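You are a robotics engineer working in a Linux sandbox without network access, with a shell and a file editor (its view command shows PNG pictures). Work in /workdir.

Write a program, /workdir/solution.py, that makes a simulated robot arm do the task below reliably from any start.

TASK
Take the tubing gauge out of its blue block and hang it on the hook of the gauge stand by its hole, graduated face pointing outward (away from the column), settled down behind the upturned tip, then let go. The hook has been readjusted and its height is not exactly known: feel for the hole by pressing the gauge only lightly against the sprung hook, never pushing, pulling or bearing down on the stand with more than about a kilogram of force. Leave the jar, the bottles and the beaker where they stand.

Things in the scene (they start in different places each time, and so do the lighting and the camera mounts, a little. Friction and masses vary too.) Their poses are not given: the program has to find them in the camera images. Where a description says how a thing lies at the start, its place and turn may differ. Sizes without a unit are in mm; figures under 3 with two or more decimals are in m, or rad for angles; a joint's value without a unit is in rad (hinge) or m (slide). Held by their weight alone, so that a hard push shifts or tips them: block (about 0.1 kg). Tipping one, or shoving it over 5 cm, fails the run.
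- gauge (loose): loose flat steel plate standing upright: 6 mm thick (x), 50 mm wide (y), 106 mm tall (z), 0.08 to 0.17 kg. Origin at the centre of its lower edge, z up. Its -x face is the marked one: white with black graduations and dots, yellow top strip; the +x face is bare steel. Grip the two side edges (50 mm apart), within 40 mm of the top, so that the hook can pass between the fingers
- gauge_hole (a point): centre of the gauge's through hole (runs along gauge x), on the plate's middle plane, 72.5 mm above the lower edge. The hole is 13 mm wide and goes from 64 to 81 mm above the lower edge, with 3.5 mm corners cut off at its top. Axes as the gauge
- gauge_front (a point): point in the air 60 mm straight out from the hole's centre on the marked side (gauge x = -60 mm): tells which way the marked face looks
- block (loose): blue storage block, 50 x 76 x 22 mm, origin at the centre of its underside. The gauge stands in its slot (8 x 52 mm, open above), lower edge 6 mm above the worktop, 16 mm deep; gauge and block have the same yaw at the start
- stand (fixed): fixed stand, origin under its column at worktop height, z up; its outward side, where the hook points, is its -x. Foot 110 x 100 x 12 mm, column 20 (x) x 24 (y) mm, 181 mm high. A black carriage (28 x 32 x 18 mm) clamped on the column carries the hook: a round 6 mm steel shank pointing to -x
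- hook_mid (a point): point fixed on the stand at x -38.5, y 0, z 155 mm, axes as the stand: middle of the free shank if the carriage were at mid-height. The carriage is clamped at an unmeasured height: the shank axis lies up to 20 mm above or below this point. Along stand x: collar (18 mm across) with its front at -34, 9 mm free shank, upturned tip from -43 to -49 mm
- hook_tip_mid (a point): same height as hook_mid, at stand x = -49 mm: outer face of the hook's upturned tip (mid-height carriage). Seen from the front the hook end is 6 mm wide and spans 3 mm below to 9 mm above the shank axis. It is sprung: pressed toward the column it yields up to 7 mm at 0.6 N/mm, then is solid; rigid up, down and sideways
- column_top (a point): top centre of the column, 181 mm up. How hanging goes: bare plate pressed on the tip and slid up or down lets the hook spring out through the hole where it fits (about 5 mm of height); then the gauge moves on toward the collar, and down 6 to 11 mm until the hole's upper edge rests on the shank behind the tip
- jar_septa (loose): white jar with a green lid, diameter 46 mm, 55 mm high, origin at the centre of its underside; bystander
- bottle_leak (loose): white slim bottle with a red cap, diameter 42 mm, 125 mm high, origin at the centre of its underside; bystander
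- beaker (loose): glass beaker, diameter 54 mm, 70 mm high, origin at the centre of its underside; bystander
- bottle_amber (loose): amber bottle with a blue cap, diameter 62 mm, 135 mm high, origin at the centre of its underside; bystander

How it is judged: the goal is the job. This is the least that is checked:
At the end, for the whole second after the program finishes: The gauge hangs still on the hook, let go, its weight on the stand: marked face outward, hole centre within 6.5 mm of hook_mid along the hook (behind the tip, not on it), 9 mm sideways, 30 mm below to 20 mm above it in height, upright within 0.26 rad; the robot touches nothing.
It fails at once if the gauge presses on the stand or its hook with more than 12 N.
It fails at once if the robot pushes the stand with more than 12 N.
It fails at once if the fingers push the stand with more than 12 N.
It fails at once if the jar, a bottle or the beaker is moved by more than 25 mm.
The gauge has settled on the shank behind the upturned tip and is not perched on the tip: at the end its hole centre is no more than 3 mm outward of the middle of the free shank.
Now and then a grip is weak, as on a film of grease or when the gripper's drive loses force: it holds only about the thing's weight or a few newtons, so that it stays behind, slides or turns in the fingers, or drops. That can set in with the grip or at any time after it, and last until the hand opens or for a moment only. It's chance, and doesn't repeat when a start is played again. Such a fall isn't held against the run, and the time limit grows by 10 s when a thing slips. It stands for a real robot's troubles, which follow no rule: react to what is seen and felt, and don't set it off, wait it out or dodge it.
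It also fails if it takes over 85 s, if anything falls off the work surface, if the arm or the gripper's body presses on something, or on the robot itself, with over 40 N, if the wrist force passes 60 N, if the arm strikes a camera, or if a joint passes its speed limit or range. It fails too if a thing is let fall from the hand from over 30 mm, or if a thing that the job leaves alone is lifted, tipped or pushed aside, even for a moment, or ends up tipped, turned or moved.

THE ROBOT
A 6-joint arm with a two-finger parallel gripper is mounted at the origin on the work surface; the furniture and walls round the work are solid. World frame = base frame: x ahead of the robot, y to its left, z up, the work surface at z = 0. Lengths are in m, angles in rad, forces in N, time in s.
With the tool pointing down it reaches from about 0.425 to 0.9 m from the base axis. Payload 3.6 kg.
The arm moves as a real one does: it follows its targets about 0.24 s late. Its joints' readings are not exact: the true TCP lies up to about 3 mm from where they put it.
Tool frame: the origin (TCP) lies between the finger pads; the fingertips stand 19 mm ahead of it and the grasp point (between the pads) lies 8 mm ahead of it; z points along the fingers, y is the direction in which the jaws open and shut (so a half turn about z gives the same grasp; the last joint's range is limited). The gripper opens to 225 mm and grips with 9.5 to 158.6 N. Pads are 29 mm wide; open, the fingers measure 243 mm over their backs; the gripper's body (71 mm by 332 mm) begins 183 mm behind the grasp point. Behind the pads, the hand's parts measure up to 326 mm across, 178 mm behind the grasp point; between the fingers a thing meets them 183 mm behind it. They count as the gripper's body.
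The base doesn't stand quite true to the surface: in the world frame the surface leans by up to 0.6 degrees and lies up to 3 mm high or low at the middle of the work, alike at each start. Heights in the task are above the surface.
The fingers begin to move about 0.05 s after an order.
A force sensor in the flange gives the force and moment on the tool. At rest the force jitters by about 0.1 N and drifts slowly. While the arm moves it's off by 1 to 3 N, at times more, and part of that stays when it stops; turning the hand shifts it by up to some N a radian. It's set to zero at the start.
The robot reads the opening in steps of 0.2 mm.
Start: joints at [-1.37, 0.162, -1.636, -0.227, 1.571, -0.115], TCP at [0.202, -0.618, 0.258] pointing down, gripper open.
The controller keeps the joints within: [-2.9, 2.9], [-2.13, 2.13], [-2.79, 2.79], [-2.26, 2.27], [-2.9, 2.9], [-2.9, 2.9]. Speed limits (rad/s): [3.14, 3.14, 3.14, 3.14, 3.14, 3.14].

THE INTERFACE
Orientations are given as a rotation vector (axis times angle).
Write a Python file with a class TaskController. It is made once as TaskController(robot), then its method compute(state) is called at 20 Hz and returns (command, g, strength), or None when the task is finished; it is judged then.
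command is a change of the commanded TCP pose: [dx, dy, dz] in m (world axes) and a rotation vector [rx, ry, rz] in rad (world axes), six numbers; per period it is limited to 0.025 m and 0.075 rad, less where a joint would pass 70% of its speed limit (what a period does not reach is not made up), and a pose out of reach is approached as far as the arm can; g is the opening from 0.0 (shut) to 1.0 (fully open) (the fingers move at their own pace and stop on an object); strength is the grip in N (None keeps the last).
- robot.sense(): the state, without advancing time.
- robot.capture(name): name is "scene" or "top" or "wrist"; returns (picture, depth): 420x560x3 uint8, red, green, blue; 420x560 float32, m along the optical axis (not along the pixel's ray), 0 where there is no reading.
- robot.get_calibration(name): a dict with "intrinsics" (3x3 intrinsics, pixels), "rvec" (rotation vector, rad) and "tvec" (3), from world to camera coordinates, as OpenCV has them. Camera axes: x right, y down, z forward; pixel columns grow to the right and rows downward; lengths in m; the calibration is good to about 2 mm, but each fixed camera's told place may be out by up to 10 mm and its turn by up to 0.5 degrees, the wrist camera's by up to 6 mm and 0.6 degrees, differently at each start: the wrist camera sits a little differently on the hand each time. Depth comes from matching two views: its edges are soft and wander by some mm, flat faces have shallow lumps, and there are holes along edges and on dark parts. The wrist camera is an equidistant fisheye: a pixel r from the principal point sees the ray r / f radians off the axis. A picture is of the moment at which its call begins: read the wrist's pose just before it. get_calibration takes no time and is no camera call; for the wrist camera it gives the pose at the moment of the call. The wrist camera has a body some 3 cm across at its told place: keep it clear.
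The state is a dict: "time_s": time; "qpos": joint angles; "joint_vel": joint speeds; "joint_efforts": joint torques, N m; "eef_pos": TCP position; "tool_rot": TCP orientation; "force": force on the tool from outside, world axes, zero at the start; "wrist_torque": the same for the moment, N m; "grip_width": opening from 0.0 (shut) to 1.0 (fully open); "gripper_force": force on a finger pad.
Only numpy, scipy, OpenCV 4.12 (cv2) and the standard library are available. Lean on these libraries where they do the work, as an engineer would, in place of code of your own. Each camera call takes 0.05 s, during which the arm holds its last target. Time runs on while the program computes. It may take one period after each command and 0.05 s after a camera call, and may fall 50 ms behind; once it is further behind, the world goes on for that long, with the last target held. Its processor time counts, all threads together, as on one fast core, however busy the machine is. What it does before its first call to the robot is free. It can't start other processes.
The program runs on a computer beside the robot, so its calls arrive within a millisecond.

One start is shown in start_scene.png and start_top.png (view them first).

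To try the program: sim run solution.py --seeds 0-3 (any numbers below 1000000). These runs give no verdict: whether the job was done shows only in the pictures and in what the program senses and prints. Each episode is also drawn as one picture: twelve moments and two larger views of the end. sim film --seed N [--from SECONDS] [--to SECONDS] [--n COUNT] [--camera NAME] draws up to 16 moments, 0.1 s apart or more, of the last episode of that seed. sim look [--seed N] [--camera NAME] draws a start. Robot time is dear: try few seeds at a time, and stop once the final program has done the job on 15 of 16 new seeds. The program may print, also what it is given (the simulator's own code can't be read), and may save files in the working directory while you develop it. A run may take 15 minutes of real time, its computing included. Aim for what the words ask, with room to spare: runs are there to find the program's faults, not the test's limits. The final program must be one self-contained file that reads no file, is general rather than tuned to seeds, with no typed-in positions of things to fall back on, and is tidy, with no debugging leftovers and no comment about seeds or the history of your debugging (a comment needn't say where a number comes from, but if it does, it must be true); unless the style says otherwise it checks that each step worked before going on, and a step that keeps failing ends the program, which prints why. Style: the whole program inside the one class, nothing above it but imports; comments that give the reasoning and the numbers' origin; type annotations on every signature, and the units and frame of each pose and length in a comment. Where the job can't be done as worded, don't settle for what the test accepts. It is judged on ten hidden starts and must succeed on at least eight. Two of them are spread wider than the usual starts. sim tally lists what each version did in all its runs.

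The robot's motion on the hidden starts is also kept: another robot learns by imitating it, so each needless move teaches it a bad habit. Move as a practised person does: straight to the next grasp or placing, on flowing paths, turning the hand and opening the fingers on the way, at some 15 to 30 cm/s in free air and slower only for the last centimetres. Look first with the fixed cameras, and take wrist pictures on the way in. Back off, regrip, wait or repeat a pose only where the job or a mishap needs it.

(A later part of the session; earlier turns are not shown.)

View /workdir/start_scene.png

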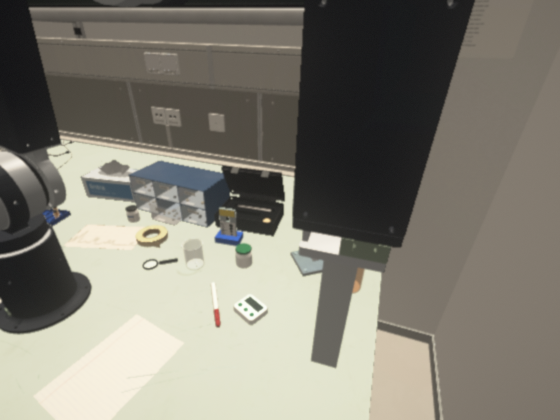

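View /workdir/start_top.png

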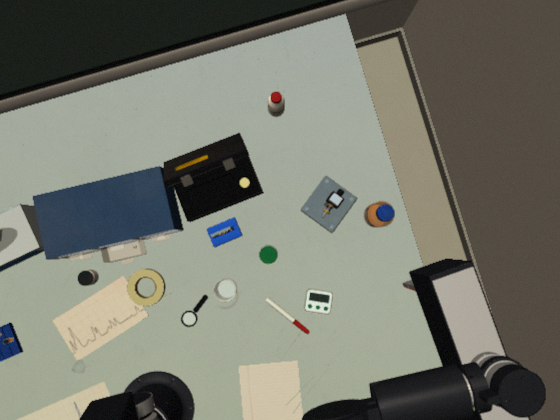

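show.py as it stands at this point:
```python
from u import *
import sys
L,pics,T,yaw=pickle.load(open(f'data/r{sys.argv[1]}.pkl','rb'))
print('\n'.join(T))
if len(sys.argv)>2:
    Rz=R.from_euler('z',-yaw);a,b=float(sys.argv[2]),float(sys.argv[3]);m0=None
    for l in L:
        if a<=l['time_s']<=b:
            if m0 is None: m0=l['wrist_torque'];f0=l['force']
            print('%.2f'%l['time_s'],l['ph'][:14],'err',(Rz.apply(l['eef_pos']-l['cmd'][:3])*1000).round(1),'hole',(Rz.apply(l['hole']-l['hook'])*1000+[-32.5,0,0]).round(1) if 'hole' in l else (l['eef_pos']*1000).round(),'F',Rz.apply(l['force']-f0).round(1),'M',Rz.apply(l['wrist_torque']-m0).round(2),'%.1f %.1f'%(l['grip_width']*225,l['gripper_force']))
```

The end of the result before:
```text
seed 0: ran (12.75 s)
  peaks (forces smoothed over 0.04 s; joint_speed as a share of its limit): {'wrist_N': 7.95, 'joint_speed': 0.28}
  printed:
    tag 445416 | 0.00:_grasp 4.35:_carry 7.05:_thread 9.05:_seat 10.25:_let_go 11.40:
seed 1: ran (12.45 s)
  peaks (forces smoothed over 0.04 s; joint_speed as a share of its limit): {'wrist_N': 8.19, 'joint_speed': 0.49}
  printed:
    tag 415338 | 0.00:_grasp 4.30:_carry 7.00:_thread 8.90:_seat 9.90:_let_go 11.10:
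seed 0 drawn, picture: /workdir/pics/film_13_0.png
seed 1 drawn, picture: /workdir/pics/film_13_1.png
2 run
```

```bash
cd /workdir; python3 show.py 445416 3.7 12; python3 show.py 415338 7 10.6
```

View /workdir/pics/film_13_0.png

```text
0.00 survey [ 445.5 -173.9  112. ] 0.419 [ 515.8 -416.1  155. ] -0.695
0.00 mount [-2.6  0.3  0. ]
0.00 PHASE _grasp
2.15 gauge True [ 436.  -172.3  111.2] 0.419 0.02 at [ -52.6  -99.3   96.  -371.6    0.7]
2.45 gauge True [ 437.2 -171.8  111.2] 0.419 0.011 at [ -16.1  -49.3   77.2 -176.9    4.6]
2.75 gauge True [ 438.  -172.8  110.8] 0.419 0.025 at [ -5.1 -16.1  48.4 -53.8   3.3]
3.05 gauge True [ 438.7 -173.2  110.9] 0.419 0.007 at [-1.3 -1.9 22.  -6.9  1.8]
4.35 PHASE _carry
4.95 grip True [-0.8  0.  17.2] -0.013 40.0 49.5
5.25 grip True [-0.8  0.  17.1] -0.011 40.0 49.5
5.25 hook False [ 515.8 -416.1  155. ]
5.55 grip True [-0.8  0.  17.2] -0.013 40.0 49.5
5.55 hook True [ 512.4 -415.6  168.3]
5.85 grip True [-0.6  0.  17. ] -0.009 40.0 49.5
5.85 hook True [ 511.9 -415.4  168.4]
6.15 grip True [-0.6  0.  17.3] -0.013 40.0 49.5
6.15 hook True [ 511.1 -415.2  169. ]
6.45 grip True [-0.8  0.  17.3] -0.012 40.0 49.5
6.45 hook True [ 511.1 -414.8  169.6]
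6.75 grip True [-0.7  0.  17.4] -0.016 40.0 49.5
6.75 hook True [ 511.  -414.7  170. ]
7.05 grip True [-0.7  0.  17.1] -0.015 40.0 49.5
7.05 hook True [ 510.9 -414.8  170.8]
7.05 PHASE _thread
9.05 PHASE _seat
10.25 PHASE _let_go
11.40 PHASE 
3.70 _grasp err [ 0.5 -0.5 25.6] hole [ 439. -174.  125.] F [0. 0. 0.] M [0. 0. 0.] 80.1 0.0
3.75 _grasp err [ 0.5 -0.5 23.6] hole [ 439. -174.  120.] F [-0.5  0.5 -1.2] M [ 0.01 -0.02 -0.02] 77.1 0.0
3.80 _grasp err [ 0.5 -0.5 20.7] hole [ 439. -174.  115.] F [ 0.4  0.1 -0.1] M [ 0.01 -0.03 -0.01] 71.6 0.0
3.85 _grasp err [ 0.5 -0.5 17. ] hole [ 439. -174.  111.] F [ 0.2 -0.3 -0. ] M [-0.01  0.01  0.01] 66.8 0.0
3.90 _grasp err [ 0.4 -0.5 13. ] hole [ 439. -174.  107.] F [ 0.3 -0.  -1.4] M [-0.01 -0.    0.  ] 64.9 0.0
3.95 _grasp err [ 0.3 -0.5  9.6] hole [ 439. -174.  104.] F [-0.6  0.  -1.1] M [-0.02  0.01  0.  ] 64.3 0.0
4.00 _grasp err [ 0.3 -0.5  6.9] hole [ 439. -174.  101.] F [-1.4  0.2 -0.9] M [-0.01  0.02 -0.  ] 64.1 0.0
4.05 _grasp err [ 0.2 -0.4  5. ] hole [ 439. -174.   99.] F [-0.6  0.6 -1.1] M [ 0.02  0.02 -0.  ] 64.1 0.0
4.10 _grasp err [ 0.2 -0.2  3.6] hole [ 439. -173.   97.] F [-0.1  0.1 -0.7] M [-0.    0.01  0.  ] 63.9 0.0
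4.15 _grasp err [ 0.2 -0.2  2.6] hole [ 439. -173.   97.] F [-0.3  0.4 -0.4] M [-0.01 -0.   -0.01] 63.9 0.0
4.20 _grasp err [ 0.3 -0.2  2. ] hole [ 439. -173.   96.] F [-0.3  0.5 -0.1] M [ 0.01  0.01 -0.01] 63.9 0.0
4.25 _grasp err [ 0.3 -0.2  1.6] hole [ 439. -174.   95.] F [ 0.4  0.9 -0.1] M [ 0.03 -0.04 -0.01] 61.1 0.0
4.30 _grasp err [ 0.3 -0.2  1.3] hole [ 439. -174.   95.] F [ 0.4  0.9 -0.6] M [ 0.02 -0.04 -0.02] 55.6 0.0
4.35 _carry err [ 0.3 -0.2  0.3] hole [ 439. -174.   95.] F [-0.4 -0.7  1.6] M [-0.1   0.09 -0.  ] 49.7 37.4
4.40 _carry err [ 0.5 -0.1 -1.9] hole [ 439. -174.   95.] F [-1.5  0.6  2.5] M [0.15 0.43 0.01] 49.5 40.0
4.45 _carry err [ 0.5 -0.1 -5.3] hole [ 439. -174.   95.] F [-1.2  0.4  2.1] M [ 0.08  0.39 -0.01] 49.5 40.0
4.50 _carry err [ 0.5 -0.1 -9.8] hole [ 439. -174.   95.] F [-1.   0.5  2.3] M [0.09 0.41 0.  ] 49.5 40.0
4.55 _carry err [  0.5  -0.1 -15.2] hole [ 439. -174.   95.] F [-1.2  0.5  2.3] M [0.09 0.4  0.01] 49.5 40.0
4.60 _carry err [ -0.   -0.3 -21.3] hole [ 438. -173.   95.] F [3.6 0.  9.7] M [-0.26 -1.36  0.  ] 49.5 40.0
4.65 _carry err [ -1.9  -0.5 -27.8] hole [ 437. -172.   95.] F [ 0.9  0.  -2.8] M [-0.03 -0.31 -0.01] 49.5 40.0
4.70 _carry err [ -3.8  -0.8 -33.5] hole [ 435. -171.   96.] F [-1.3 -0.3 -4.5] M [-0.03  0.1   0.  ] 49.5 40.0
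4.75 _carry err [ -4.1  -0.9 -37. ] hole [ 435. -171.  100.] F [ 0.1 -0.8 -3.1] M [-0.02  0.    0.  ] 49.5 40.0
4.80 _carry err [ -3.6  -0.8 -39.4] hole [ 435. -171.  105.] F [-0.4 -0.2 -3. ] M [-0.01 -0.05  0.01] 49.5 40.0
4.85 _carry err [ -3.3  -0.8 -41. ] hole [ 436. -172.  110.] F [ 0.7 -0.5 -2.9] M [-0.02 -0.07 -0.  ] 49.5 40.0
4.90 _carry err [ -3.   -0.7 -41.8] hole [ 436. -172.  116.] F [ 0.2  0.  -2.2] M [-0.03 -0.04  0.  ] 49.5 40.0
4.95 _carry err [ -3.5  -0.  -41.8] hole [ 436. -172.  122.] F [ 0.1  0.3 -2.5] M [-0.02 -0.05  0.01] 49.5 40.0
5.05 _carry err [ -5.    1.9 -34.6] hole [ 436. -172.  135.] F [ 0.3 -0.1 -0.9] M [ 0.   -0.07  0.  ] 49.5 40.0
5.10 _carry err [ -7.9   5.  -33.6] hole [ 437. -172.  140.] F [-1.2 -0.6 -2. ] M [-0.02 -0.01 -0.  ] 49.5 40.0
5.15 _carry err [-12.    9.  -31.9] hole [ 437. -172.  145.] F [-1.5 -1.5 -2.1] M [-0.05  0.02  0.01] 49.5 40.0
5.20 _carry err [-16.7  14.  -29.1] hole [ 437. -172.  150.] F [-0.4 -0.6 -2.3] M [-0.03  0.03  0.  ] 49.5 40.0
5.25 _carry err [-21.5  19.4 -24.9] hole [ 438. -173.  155.] F [-0.5 -0.2 -1.3] M [0.14 0.11 0.02] 49.5 40.0
5.35 _carry err [-23.7  22.3 -16.2] hole [ 439. -179.  164.] F [-0.8  1.2 -0.1] M [ 0.06  0.03 -0.01] 49.5 40.0
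5.40 _carry err [-27.9  26.7 -12.4] hole [ 439. -183.  168.] F [-1.4  1.4 -2.7] M [0.1  0.01 0.01] 49.5 40.0
5.45 _carry err [-32.   31.1  -8.7] hole [ 440. -188.  171.] F [-1.9  1.7 -1.8] M [ 0.14  0.11 -0.01] 49.5 40.0
5.50 _carry err [-35.5  35.1  -5.1] hole [ 441. -194.  175.] F [-2.5  1.3 -0.2] M [0.16 0.18 0.  ] 49.5 40.0
5.55 _carry err [-38.6  38.7  -2.7] hole [ 442. -200.  177.] F [-2.8  3.4  1.3] M [ 0.2   0.16 -0.  ] 49.5 40.0
5.65 _carry err [-35.7  36.2  -0.5] hole [ 444. -216.  180.] F [-1.4  1.3 -0.4] M [-0.02 -0.04 -0.03] 49.5 40.0
5.70 _carry err [-38.9  39.2  -0. ] hole [ 445. -223.  180.] F [-1.5  3.2 -1.1] M [ 0.14  0.08 -0.02] 49.5 40.0
5.75 _carry err [-41.9  41.9   0.1] hole [ 446. -231.  180.] F [-2.   3.9 -0.9] M [ 0.19  0.18 -0.01] 49.5 40.0
5.80 _carry err [-44.3  43.9   0.1] hole [ 446. -240.  180.] F [-2.5  4.4 -1.3] M [ 0.19  0.18 -0.02] 49.5 40.0
5.85 _carry err [-45.8  45.1  -0. ] hole [ 447. -249.  180.] F [-2.3  4.9 -2.1] M [ 0.2   0.15 -0.03] 49.5 40.0
5.95 _carry err [-40.2  38.7  -0.4] hole [ 449. -268.  180.] F [-0.1  5.4 -0.9] M [ 0.04 -0.06 -0.07] 49.5 40.0
6.00 _carry err [-42.2  39.4  -0.8] hole [ 449. -277.  180.] F [-1.7  7.5 -1.4] M [ 0.19  0.07 -0.05] 49.5 40.0
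6.05 _carry err [-44.1  39.6  -1.3] hole [ 450. -286.  179.] F [-2.7  6.7 -1.5] M [ 0.23  0.12 -0.05] 49.5 40.0
6.10 _carry err [-45.3  39.   -1.7] hole [ 451. -295.  179.] F [-3.1  8.  -1. ] M [ 0.24  0.14 -0.05] 49.5 40.0
6.15 _carry err [-45.6  37.5  -2.2] hole [ 452. -304.  180.] F [-3.  8. -1.] M [ 0.29  0.13 -0.07] 49.5 40.0
6.25 _carry err [-37.4  29.2  -2.1] hole [ 456. -323.  180.] F [-1.5  6.7 -1.1] M [ 0.13 -0.07 -0.1 ] 49.5 40.0
6.30 _carry err [-36.6  26.9  -2.4] hole [ 458. -331.  181.] F [-2.2  6.9 -1.6] M [ 0.22  0.07 -0.07] 49.5 40.0
6.35 _carry err [-34.7  23.9  -2.6] hole [ 460. -339.  181.] F [-1.8  8.2 -1. ] M [ 0.26  0.07 -0.1 ] 49.5 40.0
6.40 _carry err [-31.4  20.   -2.6] hole [ 462. -347.  182.] F [-1.8  8.7 -2.5] M [ 0.25  0.07 -0.09] 49.5 40.0
6.45 _carry err [-28.1  16.2  -2.5] hole [ 464. -354.  183.] F [-1.2  9.3 -1.3] M [ 0.22 -0.03 -0.09] 49.5 40.0
6.55 _carry err [-20.6  10.1  -2.2] hole [ 468. -365.  184.] F [-0.7  8.1 -1.8] M [ 0.21 -0.06 -0.1 ] 49.5 40.0
6.60 _carry err [-19.5   8.   -2.5] hole [ 470. -370.  185.] F [-0.3  9.1 -1.6] M [ 0.27  0.   -0.11] 49.5 40.0
6.65 _carry err [-18.5   6.3  -2.7] hole [ 472. -374.  185.] F [-0.1 10.4 -2.1] M [ 0.29  0.02 -0.11] 49.5 40.0
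6.70 _carry err [-17.3   4.9  -2.7] hole [ 474. -377.  186.] F [-0.  11.2 -1.5] M [ 0.32  0.03 -0.1 ] 49.5 40.0
6.75 _carry err [-15.9   3.8  -2.7] hole [ 476. -380.  187.] F [-1.  10.1 -1.3] M [ 0.3   0.04 -0.1 ] 49.5 40.0
6.85 _carry err [-11.3   2.2  -1.9] hole [ 479. -385.  188.] F [ 0.  11.  -1.4] M [ 0.34 -0.03 -0.1 ] 49.5 40.0
6.90 _carry err [-9.8  1.7 -1.8] hole [ 481. -387.  188.] F [-0.8 10.1  0.4] M [ 0.35 -0.01 -0.11] 49.5 40.0
6.95 _carry err [-7.9  1.3 -1.5] hole [ 482. -389.  189.] F [-1. 10. -1.] M [ 0.33  0.02 -0.11] 49.5 40.0
7.00 _carry err [-6.   1.  -1.2] hole [ 483. -390.  189.] F [-1.  10.5 -2. ] M [ 0.33 -0.   -0.11] 49.5 40.0
7.05 _thread err [-4.4  0.8 -0.9] hole [ 485. -392.  189.] F [-0.3 10.  -1.4] M [ 0.33  0.   -0.11] 49.5 40.0
7.15 _thread err [-2.6  0.5 -0.4] hole [ 486. -393.  190.] F [-1.  10.7 -0.9] M [ 0.34  0.01 -0.09] 49.5 40.0
7.20 _thread err [-2.7  0.4 -0.3] hole [ 487. -394.  190.] F [-1.1 11.4 -1.6] M [ 0.38  0.02 -0.1 ] 49.5 40.0
7.25 _thread err [-3.2  0.4 -0.2] hole [ 487. -394.  190.] F [-0.8 11.1 -2.5] M [ 0.36  0.04 -0.11] 49.5 40.0
7.30 _thread err [-3.9  0.3 -0.1] hole [ 487. -395.  191.] F [-0.6 10.8 -2.1] M [ 0.36  0.05 -0.1 ] 49.5 40.0
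7.35 _thread err [-4.8  0.3 -0.1] hole [ 488. -395.  191.] F [-0.7 11.  -1.6] M [ 0.35  0.05 -0.11] 49.5 40.0
7.40 _thread err [-5.6  0.2 -0. ] hole [ 488. -396.  191.] F [-0.7 10.7 -1.5] M [ 0.37  0.06 -0.09] 49.5 40.0
7.45 _thread err [-6.3  0.2  0.1] hole [ 489. -396.  191.] F [-0.4 10.7 -2.2] M [ 0.34  0.04 -0.11] 49.5 40.0
7.50 _thread err [-6.9  0.1  0.2] hole [ 489. -397.  191.] F [-0.7 11.2 -1.4] M [ 0.39  0.08 -0.11] 49.5 40.0
7.55 _thread err [-7.3 -0.1  0.3] hole [ 490. -398.  191.] F [-1.1 11.6 -1.6] M [ 0.38  0.07 -0.09] 49.5 40.0
7.60 _thread err [-7.4 -0.2  0.4] hole [ 491. -399.  191.] F [-0.8 11.4 -2. ] M [ 0.37  0.05 -0.1 ] 49.5 40.0
7.65 _thread err [-7.4 -0.3  0.4] hole [ 492. -399.  191.] F [-0.8 10.9 -1.8] M [ 0.36  0.05 -0.09] 49.5 40.0
7.70 _thread err [-7.1 -0.5  0.4] hole [ 493. -400.  191.] F [-1.1 11.2 -2. ] M [ 0.38  0.06 -0.1 ] 49.5 40.0
7.75 _thread err [-6.5 -0.6  0.5] hole [-54.7  -0.6   3.5] F [-1.1 11.1 -1.9] M [ 0.38  0.04 -0.11] 49.5 40.0
7.80 _thread err [-5.7 -0.8  0.5] hole [-53.3  -0.8   3.5] F [-1.  11.5 -1.7] M [ 0.38  0.05 -0.09] 49.5 40.0
7.85 _thread err [-4.6 -0.9  0.5] hole [-52.1  -0.9   3.5] F [-0.4 11.4 -1.3] M [ 0.44  0.   -0.11] 49.5 40.0
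7.90 _thread err [-3.5 -1.3  0.5] hole [-50.9  -1.3   3.5] F [-0.9 11.3 -1.3] M [ 0.37  0.   -0.11] 49.5 40.0
7.95 _thread err [-2.5 -1.5  0.5] hole [-50.   -1.5   3.5] F [-0.8 10.7 -1.7] M [ 0.34  0.02 -0.1 ] 49.5 40.0
8.00 _thread err [-1.7 -1.6  0.5] hole [-49.2  -1.6   3.5] F [-0.9 10.5 -1.3] M [ 0.36  0.01 -0.09] 49.5 40.0
8.05 _thread err [-1.1 -1.6  0.5] hole [-48.6  -1.6   3.5] F [-0.8 11.4 -1.7] M [ 0.38  0.03 -0.09] 49.5 40.0
8.10 _thread err [-0.7 -1.7  0.5] hole [-48.2  -1.7   3.5] F [-0.8 11.7 -1.3] M [ 0.39  0.02 -0.1 ] 49.5 40.0
8.15 _thread err [-0.4 -1.7  0.5] hole [-47.9  -1.7   3.5] F [-1.  10.1 -1.4] M [ 0.22  0.02 -0.08] 49.5 40.0
8.20 _thread err [-0.2 -1.5  0.5] hole [-47.7  -1.5   3.5] F [-0.8 10.9 -1.4] M [ 0.38  0.03 -0.1 ] 49.5 40.0
8.25 _thread err [-0.2 -1.2  0.5] hole [-47.5  -1.2   3.5] F [-0.7 10.3 -1. ] M [ 0.36  0.04 -0.11] 49.5 40.0
8.30 _thread err [-0.6 -1.   0.5] hole [-47.4  -1.    3.5] F [-0.8 10.7 -1.3] M [ 0.37  0.03 -0.1 ] 49.5 40.0
8.35 _thread err [-1.2 -0.7  0.5] hole [-47.4  -0.7   3.5] F [-0.9 10.  -0.6] M [ 0.37  0.05 -0.1 ] 49.5 40.0
8.40 _thread err [-2.  -0.6  0.5] hole [-47.3  -0.6   3.5] F [-1.2 10.2 -1. ] M [ 0.35  0.07 -0.1 ] 49.5 40.0
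8.45 _thread err [-2.8 -0.5  0.5] hole [-47.1  -0.5   3.5] F [-1.4 10.5 -0.7] M [ 0.37  0.06 -0.1 ] 49.5 40.0
8.50 _thread err [-3.6 -0.3  0.5] hole [-46.8  -0.3   3.5] F [-1.  10.9 -1.2] M [ 0.37  0.08 -0.1 ] 49.5 40.0
8.55 _thread err [-4.3 -0.3  0.5] hole [-46.3  -0.3   3.5] F [-1.4 10.7 -1.4] M [ 0.37  0.08 -0.1 ] 49.5 40.0
8.60 _thread err [-4.9 -0.2  0.5] hole [-45.7  -0.2   3.5] F [-0.8 10.4 -1.7] M [ 0.35  0.06 -0.11] 49.5 40.0
8.65 _thread err [-5.3 -0.2  0.5] hole [-45.   -0.2   3.5] F [-0.8 10.  -1.6] M [ 0.35  0.07 -0.09] 49.5 40.0
8.70 _thread err [-5.5 -0.2  0.5] hole [-44.1  -0.2   3.5] F [-1.1 10.4 -1.3] M [ 0.35  0.07 -0.1 ] 49.5 40.0
8.75 _thread err [-5.4 -0.2  0.5] hole [-43.2  -0.2   3.5] F [-0.9 11.2 -1.8] M [ 0.38  0.06 -0.1 ] 49.5 40.0
8.80 _thread err [-5.1 -0.2  0.5] hole [-42.2  -0.2   3.5] F [-0.7 11.  -1.8] M [ 0.37  0.05 -0.11] 49.5 40.0
8.85 _thread err [-4.5 -0.2  0.5] hole [-41.2  -0.2   3.5] F [-1.4 10.8 -1.8] M [ 0.37  0.05 -0.09] 49.5 40.0
8.90 _thread err [-3.7 -0.2  0.5] hole [-40.2  -0.2   3.5] F [-0.9 10.4 -1.9] M [ 0.35  0.03 -0.11] 49.5 40.0
8.95 _thread err [-2.8 -0.2  0.5] hole [-39.3  -0.2   3.5] F [-1.4  9.6 -1.5] M [ 0.34  0.03 -0.12] 49.5 40.0
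9.00 _thread err [-2.  -0.2  0.5] hole [-38.5  -0.2   3.5] F [-0.7  9.9 -1.1] M [ 0.35  0.02 -0.11] 49.5 40.0
9.05 _seat err [-1.4 -0.2  0.9] hole [-37.8  -0.2   3.5] F [-0.9  9.4 -1.9] M [ 0.33  0.03 -0.1 ] 49.5 40.0
9.10 _seat err [-0.9 -0.2  1.5] hole [-37.4  -0.2   3.5] F [-1.1  9.9 -1.8] M [ 0.33  0.02 -0.09] 49.5 40.0
9.15 _seat err [-0.5 -0.2  2.3] hole [-37.   -0.2   3.5] F [-1.1 10.2 -1.5] M [ 0.35  0.1  -0.08] 49.5 40.0
9.20 _seat err [-0.4 -0.2  3.1] hole [-36.8  -0.2   3.4] F [-0.9 10.1 -1.1] M [ 0.34  0.12 -0.1 ] 49.5 40.0
9.25 _seat err [-0.4 -0.1  3.8] hole [-36.9  -0.1   3. ] F [-1.5 10.2 -1.1] M [ 0.35  0.16 -0.1 ] 49.5 40.0
9.30 _seat err [-0.4 -0.1  4.4] hole [-36.9  -0.1   2.6] F [-1.  10.4 -1.1] M [ 0.36  0.11 -0.09] 49.5 40.0
9.35 _seat err [-0.5 -0.1  4.8] hole [-37.   -0.1   2.2] F [-0.6 11.1 -1.3] M [ 0.38  0.08 -0.1 ] 49.5 40.0
9.40 _seat err [-0.5 -0.1  5.2] hole [-37.1  -0.1   1.7] F [-0.9 10.6 -1.4] M [ 0.36  0.09 -0.1 ] 49.5 40.0
9.45 _seat err [-0.3 -0.1  5.4] hole [-36.8  -0.1   1.3] F [-1.8 10.6 -2.2] M [ 0.37  0.24 -0.09] 49.5 40.0
9.50 _seat err [ 0.8 -0.2  6. ] hole [-35.7  -0.2   1.5] F [-1.8 10.9 -2.4] M [ 0.4   0.39 -0.11] 49.5 40.0
9.55 _seat err [ 1.9 -0.3  6.5] hole [-34.6  -0.4   1.8] F [-1.4 10.5 -0.4] M [ 0.43  0.46 -0.1 ] 49.5 40.0
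9.60 _seat err [ 2.2 -0.4  6.2] hole [-34.2  -0.4   1.2] F [-1.9 10.1  0.2] M [ 0.33  0.63 -0.1 ] 49.5 40.0
9.65 _seat err [ 2.  -0.4  5.4] hole [-34.5  -0.4   0.2] F [-1.8  9.7 -0.7] M [ 0.33  0.61 -0.1 ] 49.5 40.0
9.70 _seat err [ 1.6 -0.3  4.5] hole [-34.9  -0.3  -1. ] F [-1.7 10.1 -1.6] M [ 0.34  0.54 -0.11] 49.5 40.0
9.75 _seat err [ 1.2 -0.3  3.8] hole [-35.2  -0.3  -1.9] F [-1.5  9.9 -1.6] M [ 0.34  0.48 -0.11] 49.5 40.0
9.80 _seat err [ 1.  -0.3  3.3] hole [-35.5  -0.3  -2.7] F [-1.6 10.5 -1.2] M [ 0.35  0.4  -0.11] 49.5 40.0
9.85 _seat err [ 0.8 -0.2  3. ] hole [-35.6  -0.2  -3.3] F [-1.3 10.8 -0.6] M [ 0.37  0.38 -0.11] 49.5 40.0
9.90 _seat err [ 0.7 -0.2  2.7] hole [-35.8  -0.2  -3.8] F [-1.7 10.4 -0.8] M [ 0.34  0.35 -0.11] 49.5 40.0
9.95 _seat err [ 0.6 -0.2  2.5] hole [-35.9  -0.2  -4.3] F [-1.3 10.3 -0.5] M [ 0.36  0.32 -0.1 ] 49.5 40.0
10.00 _seat err [ 0.5 -0.2  2.4] hole [-36.   -0.2  -4.6] F [-1.2  9.9 -0.9] M [ 0.33  0.32 -0.1 ] 49.5 40.0
10.05 _seat err [ 0.4 -0.2  2.2] hole [-36.   -0.2  -5. ] F [-1.9 10.2 -1.1] M [ 0.35  0.31 -0.09] 49.5 40.0
10.10 _seat err [ 0.4 -0.2  2.2] hole [-36.1  -0.2  -5.3] F [-1.5 10.6 -0.5] M [ 0.37  0.3  -0.11] 49.5 40.0
10.15 _seat err [ 0.3 -0.2  2.1] hole [-36.1  -0.2  -5.6] F [-1.4 11.2 -0.8] M [ 0.38  0.3  -0.11] 49.5 40.0
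10.20 _seat err [ 0.4 -0.2  2.1] hole [-36.1  -0.2  -5.9] F [-1.5 10.7  0.2] M [ 0.36  0.31 -0.1 ] 49.5 40.0
10.25 _let_go err [ 0.5 -0.2  1. ] hole [-36.   -0.2  -6. ] F [-1.6 10.7  1.7] M [ 0.42  0.31 -0.1 ] 49.5 40.0
10.30 _let_go err [ 0.6 -0.2  0.9] hole [-35.8  -0.2  -6.1] F [-1.1 10.8  2.7] M [ 0.46  0.34 -0.1 ] 49.5 40.0
10.35 _let_go err [ 0.6 -0.2  0.7] hole [-35.8  -0.2  -6.3] F [-0.1 10.   0.1] M [ 0.34 -0.01 -0.11] 52.5 0.0
10.40 _let_go err [ 0.5 -0.2  0.5] hole [-36.   -0.2  -6.5] F [-0.8 10.6 -0.1] M [ 0.37  0.05 -0.09] 57.8 0.0
10.45 _let_go err [ 0.5 -0.2 -0.5] hole [-36.   -0.2  -6.5] F [-0.7 10.6  0. ] M [ 0.36  0.03 -0.1 ] 64.1 0.0
10.50 _let_go err [ 0.5 -0.2 -3.4] hole [-36.   -0.2  -6.5] F [-0.7 10.6  0.3] M [ 0.36  0.04 -0.1 ] 70.8 0.0
10.55 _let_go err [ 0.5 -0.2 -7.8] hole [-36.   -0.2  -6.5] F [-0.7 10.9  0.1] M [ 0.37  0.04 -0.1 ] 76.6 0.0
10.60 _let_go err [  0.5  -0.2 -13.4] hole [-36.   -0.2  -6.5] F [-0.6 11.   0.5] M [ 0.37  0.05 -0.12] 78.7 0.0
10.65 _let_go err [  0.5  -0.2 -19.9] hole [-36.   -0.2  -6.5] F [-0.4 10.9  0.6] M [ 0.38  0.01 -0.11] 79.6 0.0
10.70 _let_go err [ -0.7  -0.1 -27.8] hole [-37.2  -0.1  -7.2] F [ 0.2 11.2 -0.7] M [ 0.4  -0.04 -0.09] 79.9 0.0
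10.75 _let_go err [ -2.4   0.1 -35.3] hole [-39.    0.1  -7.3] F [-1.6  9.8 -3.7] M [ 0.32  0.1  -0.1 ] 79.9 0.0
10.80 _let_go err [ -2.9   0.1 -39.8] hole [-39.6   0.2  -4.4] F [-1.1  9.9 -3.4] M [ 0.38  0.07 -0.1 ] 80.1 0.0
10.85 _let_go err [ -2.3   0.1 -41.5] hole [-38.9   0.1   1.1] F [-1.1 10.3 -2.5] M [ 0.38  0.03 -0.1 ] 80.1 0.0
10.90 _let_go err [ -1.4  -0.  -41.2] hole [-38.    0.    7.9] F [ 0.4 11.1 -0.9] M [ 0.37 -0.02 -0.09] 80.1 0.0
10.95 _let_go err [ -0.8  -0.1 -40. ] hole [-37.4  -0.1  14.7] F [ 0.6 11.1 -0.5] M [ 0.37 -0.03 -0.11] 80.1 0.0
11.00 _let_go err [ -0.5  -0.1 -37.8] hole [-37.1  -0.1  21.4] F [-0.6 10.8 -1.2] M [ 0.37  0.03 -0.1 ] 80.1 0.0
11.05 _let_go err [ -0.4  -0.1 -34.1] hole [-36.9  -0.1  27.9] F [-0.  11.4 -0.1] M [ 0.35  0.02 -0.1 ] 80.1 0.0
11.10 _let_go err [ -0.2  -0.1 -28.8] hole [-36.8  -0.1  34.2] F [-0.   9.6 -0.5] M [ 0.33  0.01 -0.1 ] 80.1 0.0
11.15 _let_go err [ -0.1  -0.1 -22.9] hole [-36.7  -0.1  40.1] F [-1.2 10.4 -0.4] M [ 0.36  0.02 -0.11] 80.1 0.0
11.20 _let_go err [ -0.1  -0.1 -17.6] hole [-36.6  -0.1  45.4] F [-1.8 10.8 -0.4] M [ 0.35  0.02 -0.1 ] 80.1 0.0
11.25 _let_go err [ -0.   -0.1 -13.1] hole [-36.6  -0.1  49.9] F [-1.1 10.6  0.8] M [ 0.34  0.03 -0.1 ] 80.1 0.0
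11.30 _let_go err [ 0.  -0.2 -9.4] hole [-36.5  -0.1  53.6] F [-1.1 10.   1. ] M [ 0.36  0.04 -0.1 ] 80.1 0.0
11.35 _let_go err [ 0.1 -0.2 -6.6] hole [-36.4  -0.2  56.4] F [-1.7 10.5  0.4] M [ 0.37  0.05 -0.08] 80.1 0.0
11.40  err [ 0.1 -0.2 -4.5] hole [-36.4  -0.2  58.5] F [-0.7 10.6  0.3] M [ 0.36  0.03 -0.11] 80.1 0.0
0.00 survey [ 416.  -174.9  112. ] -0.988 [ 441.8 -338.6  155. ] 0.061
0.00 mount [-2.6 -4.7  0. ]
0.00 PHASE _grasp
2.10 gauge False [ 416.  -174.9  112. ] -0.988 0 at [-45.8 -98.3  95.8 -57.7   1.3]
2.40 gauge False [ 416.  -174.9  112. ] -0.988 0 at [-20.9 -45.7  73.6 -25.9   3.8]
2.70 gauge True [ 423.  -186.1  108.3] -0.988 -0.024 at [ -5.2 -13.5  47.1  -6.7   7.1]
3.00 gauge True [ 422.8 -185.7  108.7] -0.988 -0.026 at [-6.3  8.2 24.2 -0.2  5.4]
4.30 PHASE _carry
4.90 grip True [-0.6  0.  16.9] 0.013 40.0 49.5
5.20 grip True [-0.6  0.  16.9] 0.006 40.0 49.5
5.20 hook True [ 450.7 -349.   145.7]
5.50 grip True [-0.5  0.  16.9] 0.009 40.0 49.5
5.50 hook True [ 450.4 -348.7  145.7]
5.80 grip True [-0.6  0.  16.8] 0.009 40.0 49.5
5.80 hook True [ 450.  -348.5  146.2]
6.10 grip True [-0.5  0.  16.9] 0.009 40.0 49.5
6.10 hook True [ 449.5 -348.4  145.5]
6.40 grip True [-0.6  0.  16.9] 0.003 40.0 49.5
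6.40 hook True [ 449.4 -348.4  146.3]
6.70 grip True [-0.5  0.  17. ] 0.006 40.0 49.5
6.70 hook True [ 449.1 -348.5  145.8]
7.00 grip True [-0.7  0.  16.9] 0.008 40.0 49.5
7.00 hook True [ 449.1 -348.6  145.8]
7.00 PHASE _thread
8.90 PHASE _seat
9.90 PHASE _let_go
11.10 PHASE 
7.00 _thread err [-4.6  0.5  1.5] hole [ 414. -350.  167.] F [0. 0. 0.] M [0. 0. 0.] 49.5 40.0
7.10 _thread err [-2.9  0.1  1.1] hole [ 416. -350.  167.] F [-1.3 -0.2 -0.4] M [ 0.03  0.04 -0.02] 49.5 40.0
7.15 _thread err [-3.  -0.   0.9] hole [ 417. -351.  167.] F [-1.4  0.2 -0.2] M [ 0.02  0.07 -0.02] 49.5 40.0
7.20 _thread err [-3.6 -0.1  0.8] hole [ 417. -351.  167.] F [-1.8 -0.3 -0.5] M [ 0.02  0.1  -0.01] 49.5 40.0
7.25 _thread err [-4.4 -0.2  0.8] hole [ 418. -351.  167.] F [-2.1 -0.1 -0.4] M [ 0.03  0.11 -0.  ] 49.5 40.0
7.30 _thread err [-5.3 -0.2  0.7] hole [ 418. -351.  166.] F [-2.1 -0.3 -0.7] M [ 0.03  0.12 -0.01] 49.5 40.0
7.35 _thread err [-6.1 -0.3  0.7] hole [ 419. -351.  166.] F [-2.2 -0.4 -0.1] M [ 0.04  0.12 -0.02] 49.5 40.0
7.40 _thread err [-6.9 -0.3  0.7] hole [ 420. -351.  166.] F [-1.5 -0.3 -0.1] M [ 0.02  0.12 -0.01] 49.5 40.0
7.45 _thread err [-7.4 -0.4  0.6] hole [ 421. -351.  166.] F [-2.1  0.4 -0.2] M [ 0.04  0.14 -0.02] 49.5 40.0
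7.50 _thread err [-7.8 -0.4  0.6] hole [ 422. -351.  166.] F [-2.   0.5  0.2] M [ 0.03  0.11 -0.  ] 49.5 40.0
7.55 _thread err [-7.9 -0.4  0.6] hole [ 423. -351.  166.] F [-1.9 -0.1 -0.3] M [ 0.02  0.09 -0.01] 49.5 40.0
7.60 _thread err [-7.9 -0.4  0.6] hole [ 424. -351.  166.] F [-1.2  0.4 -0.6] M [ 0.04  0.11 -0.01] 49.5 40.0
7.65 _thread err [-7.5 -0.5  0.6] hole [ 426. -350.  166.] F [-1.  -0.6 -0.3] M [ 0.03  0.1  -0.02] 49.5 40.0
7.70 _thread err [-7.  -0.5  0.6] hole [ 427. -350.  166.] F [-0.8 -0.1 -0.1] M [0.03 0.09 0.  ] 49.5 40.0
7.75 _thread err [-6.1 -0.5  0.6] hole [-53.8  -0.5   3.6] F [-0.9 -0.7  0.7] M [ 0.02  0.07 -0.01] 49.5 40.0
7.80 _thread err [-5.  -0.5  0.6] hole [-52.5  -0.5   3.6] F [-1.2  0.   0.7] M [ 0.02  0.06 -0.  ] 49.5 40.0
7.85 _thread err [-3.8 -0.5  0.6] hole [-51.3  -0.5   3.6] F [-1.3  0.6 -0.2] M [ 0.03  0.07 -0.02] 49.5 40.0
7.90 _thread err [-2.8 -0.5  0.6] hole [-50.3  -0.6   3.6] F [-1.  -0.1 -0.3] M [ 0.02  0.06 -0.01] 49.5 40.0
7.95 _thread err [-2.  -0.6  0.6] hole [-49.5  -0.6   3.6] F [-0.5 -0.5  0.1] M [ 0.02  0.06 -0.02] 49.5 40.0
8.00 _thread err [-1.4 -0.6  0.6] hole [-48.9  -0.6   3.6] F [-0.5 -0.2  0.3] M [ 0.03  0.06 -0.02] 49.5 40.0
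8.05 _thread err [-1.  -0.5  0.6] hole [-48.4  -0.5   3.6] F [-1.2  0.3 -0. ] M [ 0.03  0.04 -0.03] 49.5 40.0
8.10 _thread err [-1.1 -0.4  0.6] hole [-48.   -0.4   3.6] F [-1.1  0.1  0.4] M [ 0.03  0.07 -0.  ] 49.5 40.0
8.15 _thread err [-1.6 -0.4  0.6] hole [-47.7  -0.4   3.6] F [-1.   0.3  0.5] M [0.03 0.08 0.  ] 49.5 40.0
8.20 _thread err [-2.2 -0.4  0.6] hole [-47.5  -0.4   3.6] F [-0.9  0.5  0.1] M [0.02 0.09 0.  ] 49.5 40.0
8.25 _thread err [-3.  -0.4  0.6] hole [-47.3  -0.4   3.6] F [-1.6  0.5  0. ] M [0.03 0.11 0.  ] 49.5 40.0
8.30 _thread err [-3.8 -0.4  0.7] hole [-46.9  -0.4   3.7] F [-1.7  0.1  0.5] M [ 0.03  0.12 -0.01] 49.5 40.0
8.35 _thread err [-4.5 -0.4  0.7] hole [-46.4  -0.5   3.7] F [-1.8 -0.2  0. ] M [ 0.03  0.13 -0.02] 49.5 40.0
8.40 _thread err [-5.  -0.5  0.7] hole [-45.8  -0.5   3.7] F [-1.4  0.2  0.1] M [ 0.04  0.12 -0.01] 49.5 40.0
8.45 _thread err [-5.3 -0.5  0.7] hole [-45.   -0.5   3.7] F [-1.3  0.4 -0.8] M [ 0.04  0.12 -0.  ] 49.5 40.0
8.50 _thread err [-5.5 -0.5  0.7] hole [-44.1  -0.5   3.7] F [-1.3  0.2  0.1] M [ 0.03  0.1  -0.01] 49.5 40.0
8.55 _thread err [-5.4 -0.5  0.7] hole [-43.1  -0.5   3.7] F [-1.7  0.5  0.2] M [0.04 0.1  0.  ] 49.5 40.0
8.60 _thread err [-5.  -0.6  0.7] hole [-42.1  -0.6   3.7] F [-1.8  0.9 -0.4] M [ 0.03  0.1  -0.01] 49.5 40.0
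8.65 _thread err [-4.4 -0.6  0.8] hole [-41.1  -0.6   3.8] F [-1.6  0.2 -0.4] M [ 0.02  0.1  -0.02] 49.5 40.0
8.70 _thread err [-3.6 -0.6  0.8] hole [-40.   -0.6   3.8] F [-1.6 -0.  -0.4] M [ 0.02  0.09 -0.01] 49.5 40.0
8.75 _thread err [-2.6 -0.6  0.8] hole [-39.1  -0.6   3.8] F [-1.   0.4 -0.2] M [ 0.04  0.08 -0.01] 49.5 40.0
8.80 _thread err [-1.8 -0.7  0.8] hole [-38.3  -0.7   3.8] F [-1.3  0.5 -0.4] M [0.02 0.08 0.01] 49.5 40.0
8.85 _thread err [-1.2 -0.7  0.9] hole [-37.6  -0.7   3.9] F [-1.2  0.3  0.1] M [ 0.02  0.07 -0.01] 49.5 40.0
8.90 _seat err [-0.7 -0.7  1.3] hole [-37.2  -0.7   3.9] F [-1.8  0.3  0.3] M [ 0.05  0.15 -0.01] 49.5 40.0
8.95 _seat err [-0.4 -0.7  1.9] hole [-36.8  -0.7   3.9] F [-1.9  0.4 -0.3] M [ 0.05  0.21 -0.01] 49.5 40.0
9.00 _seat err [-0.1 -0.7  2.7] hole [-36.6  -0.7   3.8] F [-2.   0.2 -0. ] M [ 0.03  0.27 -0.01] 49.5 40.0
9.05 _seat err [-0.  -0.6  3.4] hole [-36.5  -0.6   3.7] F [-1.6  0.2 -0.1] M [-0.    0.27 -0.  ] 49.5 40.0
9.10 _seat err [-0.  -0.5  4.1] hole [-36.5  -0.5   3.4] F [-1.9 -0.2 -0.2] M [ 0.01  0.28 -0.01] 49.5 40.0
9.15 _seat err [-0.  -0.4  4.8] hole [-36.5  -0.4   3. ] F [-1.6 -0.3  0.5] M [ 0.03  0.27 -0.02] 49.5 40.0
9.20 _seat err [-0.1 -0.3  5.3] hole [-36.6  -0.3   2.6] F [-1.5  0.1  0.5] M [ 0.02  0.25 -0.01] 49.5 40.0
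9.25 _seat err [ 0.1 -0.5  5.7] hole [-36.4  -0.5   2.3] F [-1.8  0.8 -0.4] M [ 0.13  0.36 -0.  ] 49.5 40.0
9.30 _seat err [ 0.8 -1.2  6.5] hole [-35.7  -1.2   2.4] F [-2.1  1.4 -0.3] M [0.11 0.47 0.  ] 49.5 40.0
9.35 _seat err [ 1.5 -2.   7.1] hole [-35.   -2.    2.6] F [-2.9  0.6  0. ] M [0.13 0.61 0.  ] 49.5 40.0
9.40 _seat err [ 1.9 -2.5  7.1] hole [-34.5  -2.6   2.4] F [-2.9  0.   0.7] M [-0.02  0.65 -0.01] 49.5 40.0
9.45 _seat err [ 1.8 -2.4  6.4] hole [-34.6  -2.5   1.4] F [-2.6 -0.3  0.4] M [-0.02  0.65 -0.01] 49.5 40.0
9.50 _seat err [ 1.4 -2.   5.3] hole [-35.   -2.    0.1] F [-2.2 -0.2 -0.2] M [-0.01  0.57  0.  ] 49.5 40.0
9.55 _seat err [ 1.1 -1.6  4.4] hole [-35.4  -1.6  -1.1] F [-1.9  0.8  0. ] M [0.01 0.5  0.01] 49.5 40.0
9.60 _seat err [ 0.8 -1.3  3.8] hole [-35.6  -1.3  -2. ] F [-1.9  0.8  0.2] M [0.03 0.44 0.01] 49.5 40.0
9.65 _seat err [ 0.6 -1.1  3.3] hole [-35.8  -1.1  -2.7] F [-1.7  0.   0.4] M [0.02 0.38 0.01] 49.5 40.0
9.70 _seat err [ 0.5 -0.9  2.9] hole [-36.   -0.9  -3.3] F [-1.4  0.5  0.5] M [0.02 0.36 0.01] 49.5 40.0
9.75 _seat err [ 0.4 -0.8  2.7] hole [-36.1  -0.8  -3.8] F [-1.9  0.5  0.9] M [0.02 0.32 0.01] 49.5 40.0
9.80 _seat err [ 0.3 -0.6  2.5] hole [-36.2  -0.7  -4.3] F [-2.6 -0.   0.7] M [ 0.02  0.3  -0.01] 49.5 40.0
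9.85 _seat err [ 0.2 -0.6  2.4] hole [-36.2  -0.6  -4.7] F [-2.5  0.1  1.1] M [-0.    0.33 -0.01] 49.5 40.0
9.90 _let_go err [ 0.3 -0.6  1.2] hole [-36.2  -0.7  -4.8] F [-2.5  0.7  2.9] M [ 0.23  0.31 -0.  ] 49.5 40.0
9.95 _let_go err [ 0.4 -0.7  1.1] hole [-36.1  -0.7  -4.9] F [-2.6  0.9  4.2] M [ 0.35  0.33 -0.  ] 49.5 40.0
10.00 _let_go err [ 0.4 -0.7  0.9] hole [-36.1  -0.7  -5.1] F [-1.6 -0.1  1.3] M [ 0.03  0.11 -0.01] 52.5 0.0
10.05 _let_go err [ 0.2 -0.6  0.6] hole [-36.2  -0.6  -5.4] F [-1.5  0.   1.7] M [ 0.03  0.14 -0.  ] 58.0 0.0
10.10 _let_go err [ 0.2 -0.5 -0.5] hole [-36.3  -0.5  -5.4] F [-1.7 -0.1  1.4] M [ 0.03  0.12 -0.  ] 64.1 0.0
10.15 _let_go err [ 0.2 -0.5 -3.3] hole [-36.3  -0.5  -5.4] F [-1.4 -0.2  1.7] M [ 0.04  0.11 -0.01] 70.8 0.0
10.20 _let_go err [ 0.2 -0.5 -7.7] hole [-36.3  -0.5  -5.4] F [-1.1 -0.3  1.7] M [ 0.04  0.09 -0.01] 76.6 0.0
10.25 _let_go err [  0.2  -0.5 -13.3] hole [-36.3  -0.5  -5.4] F [-1.2 -0.2  1.5] M [ 0.04  0.08 -0.01] 78.7 0.0
10.30 _let_go err [  0.2  -0.5 -19.9] hole [-36.3  -0.5  -5.5] F [-0.2 -1.   2.8] M [-0.09 -0.01  0.  ] 79.6 0.0
10.35 _let_go err [ -0.9   0.7 -28. ] hole [-37.4   0.8  -6.5] F [-0.2 -1.3 -0.7] M [-0.04 -0.04 -0.01] 79.9 0.0
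10.40 _let_go err [ -2.1   2.2 -35. ] hole [-38.7   2.3  -6. ] F [-1.4  0.6 -2.9] M [ 0.13  0.19 -0.02] 79.9 0.0
10.45 _let_go err [ -2.3   2.3 -38.9] hole [-38.9   2.5  -2.4] F [-0.9  0.9 -0.2] M [0.05 0.12 0.01] 80.1 0.0
10.50 _let_go err [ -1.7   1.7 -40.4] hole [-38.3   1.8   3.2] F [-0.   0.4  0.1] M [0.01 0.07 0.01] 80.1 0.0
10.55 _let_go err [ -1.2   1.1 -40.7] hole [-37.8   1.2   9.5] F [-1.  -0.9  0.4] M [-0.01  0.06 -0.  ] 80.1 0.0
10.60 _let_go err [ -1.    0.8 -39.9] hole [-37.5   0.9  15.8] F [0.6 0.3 0.1] M [0.02 0.07 0.01] 80.1 0.0
```

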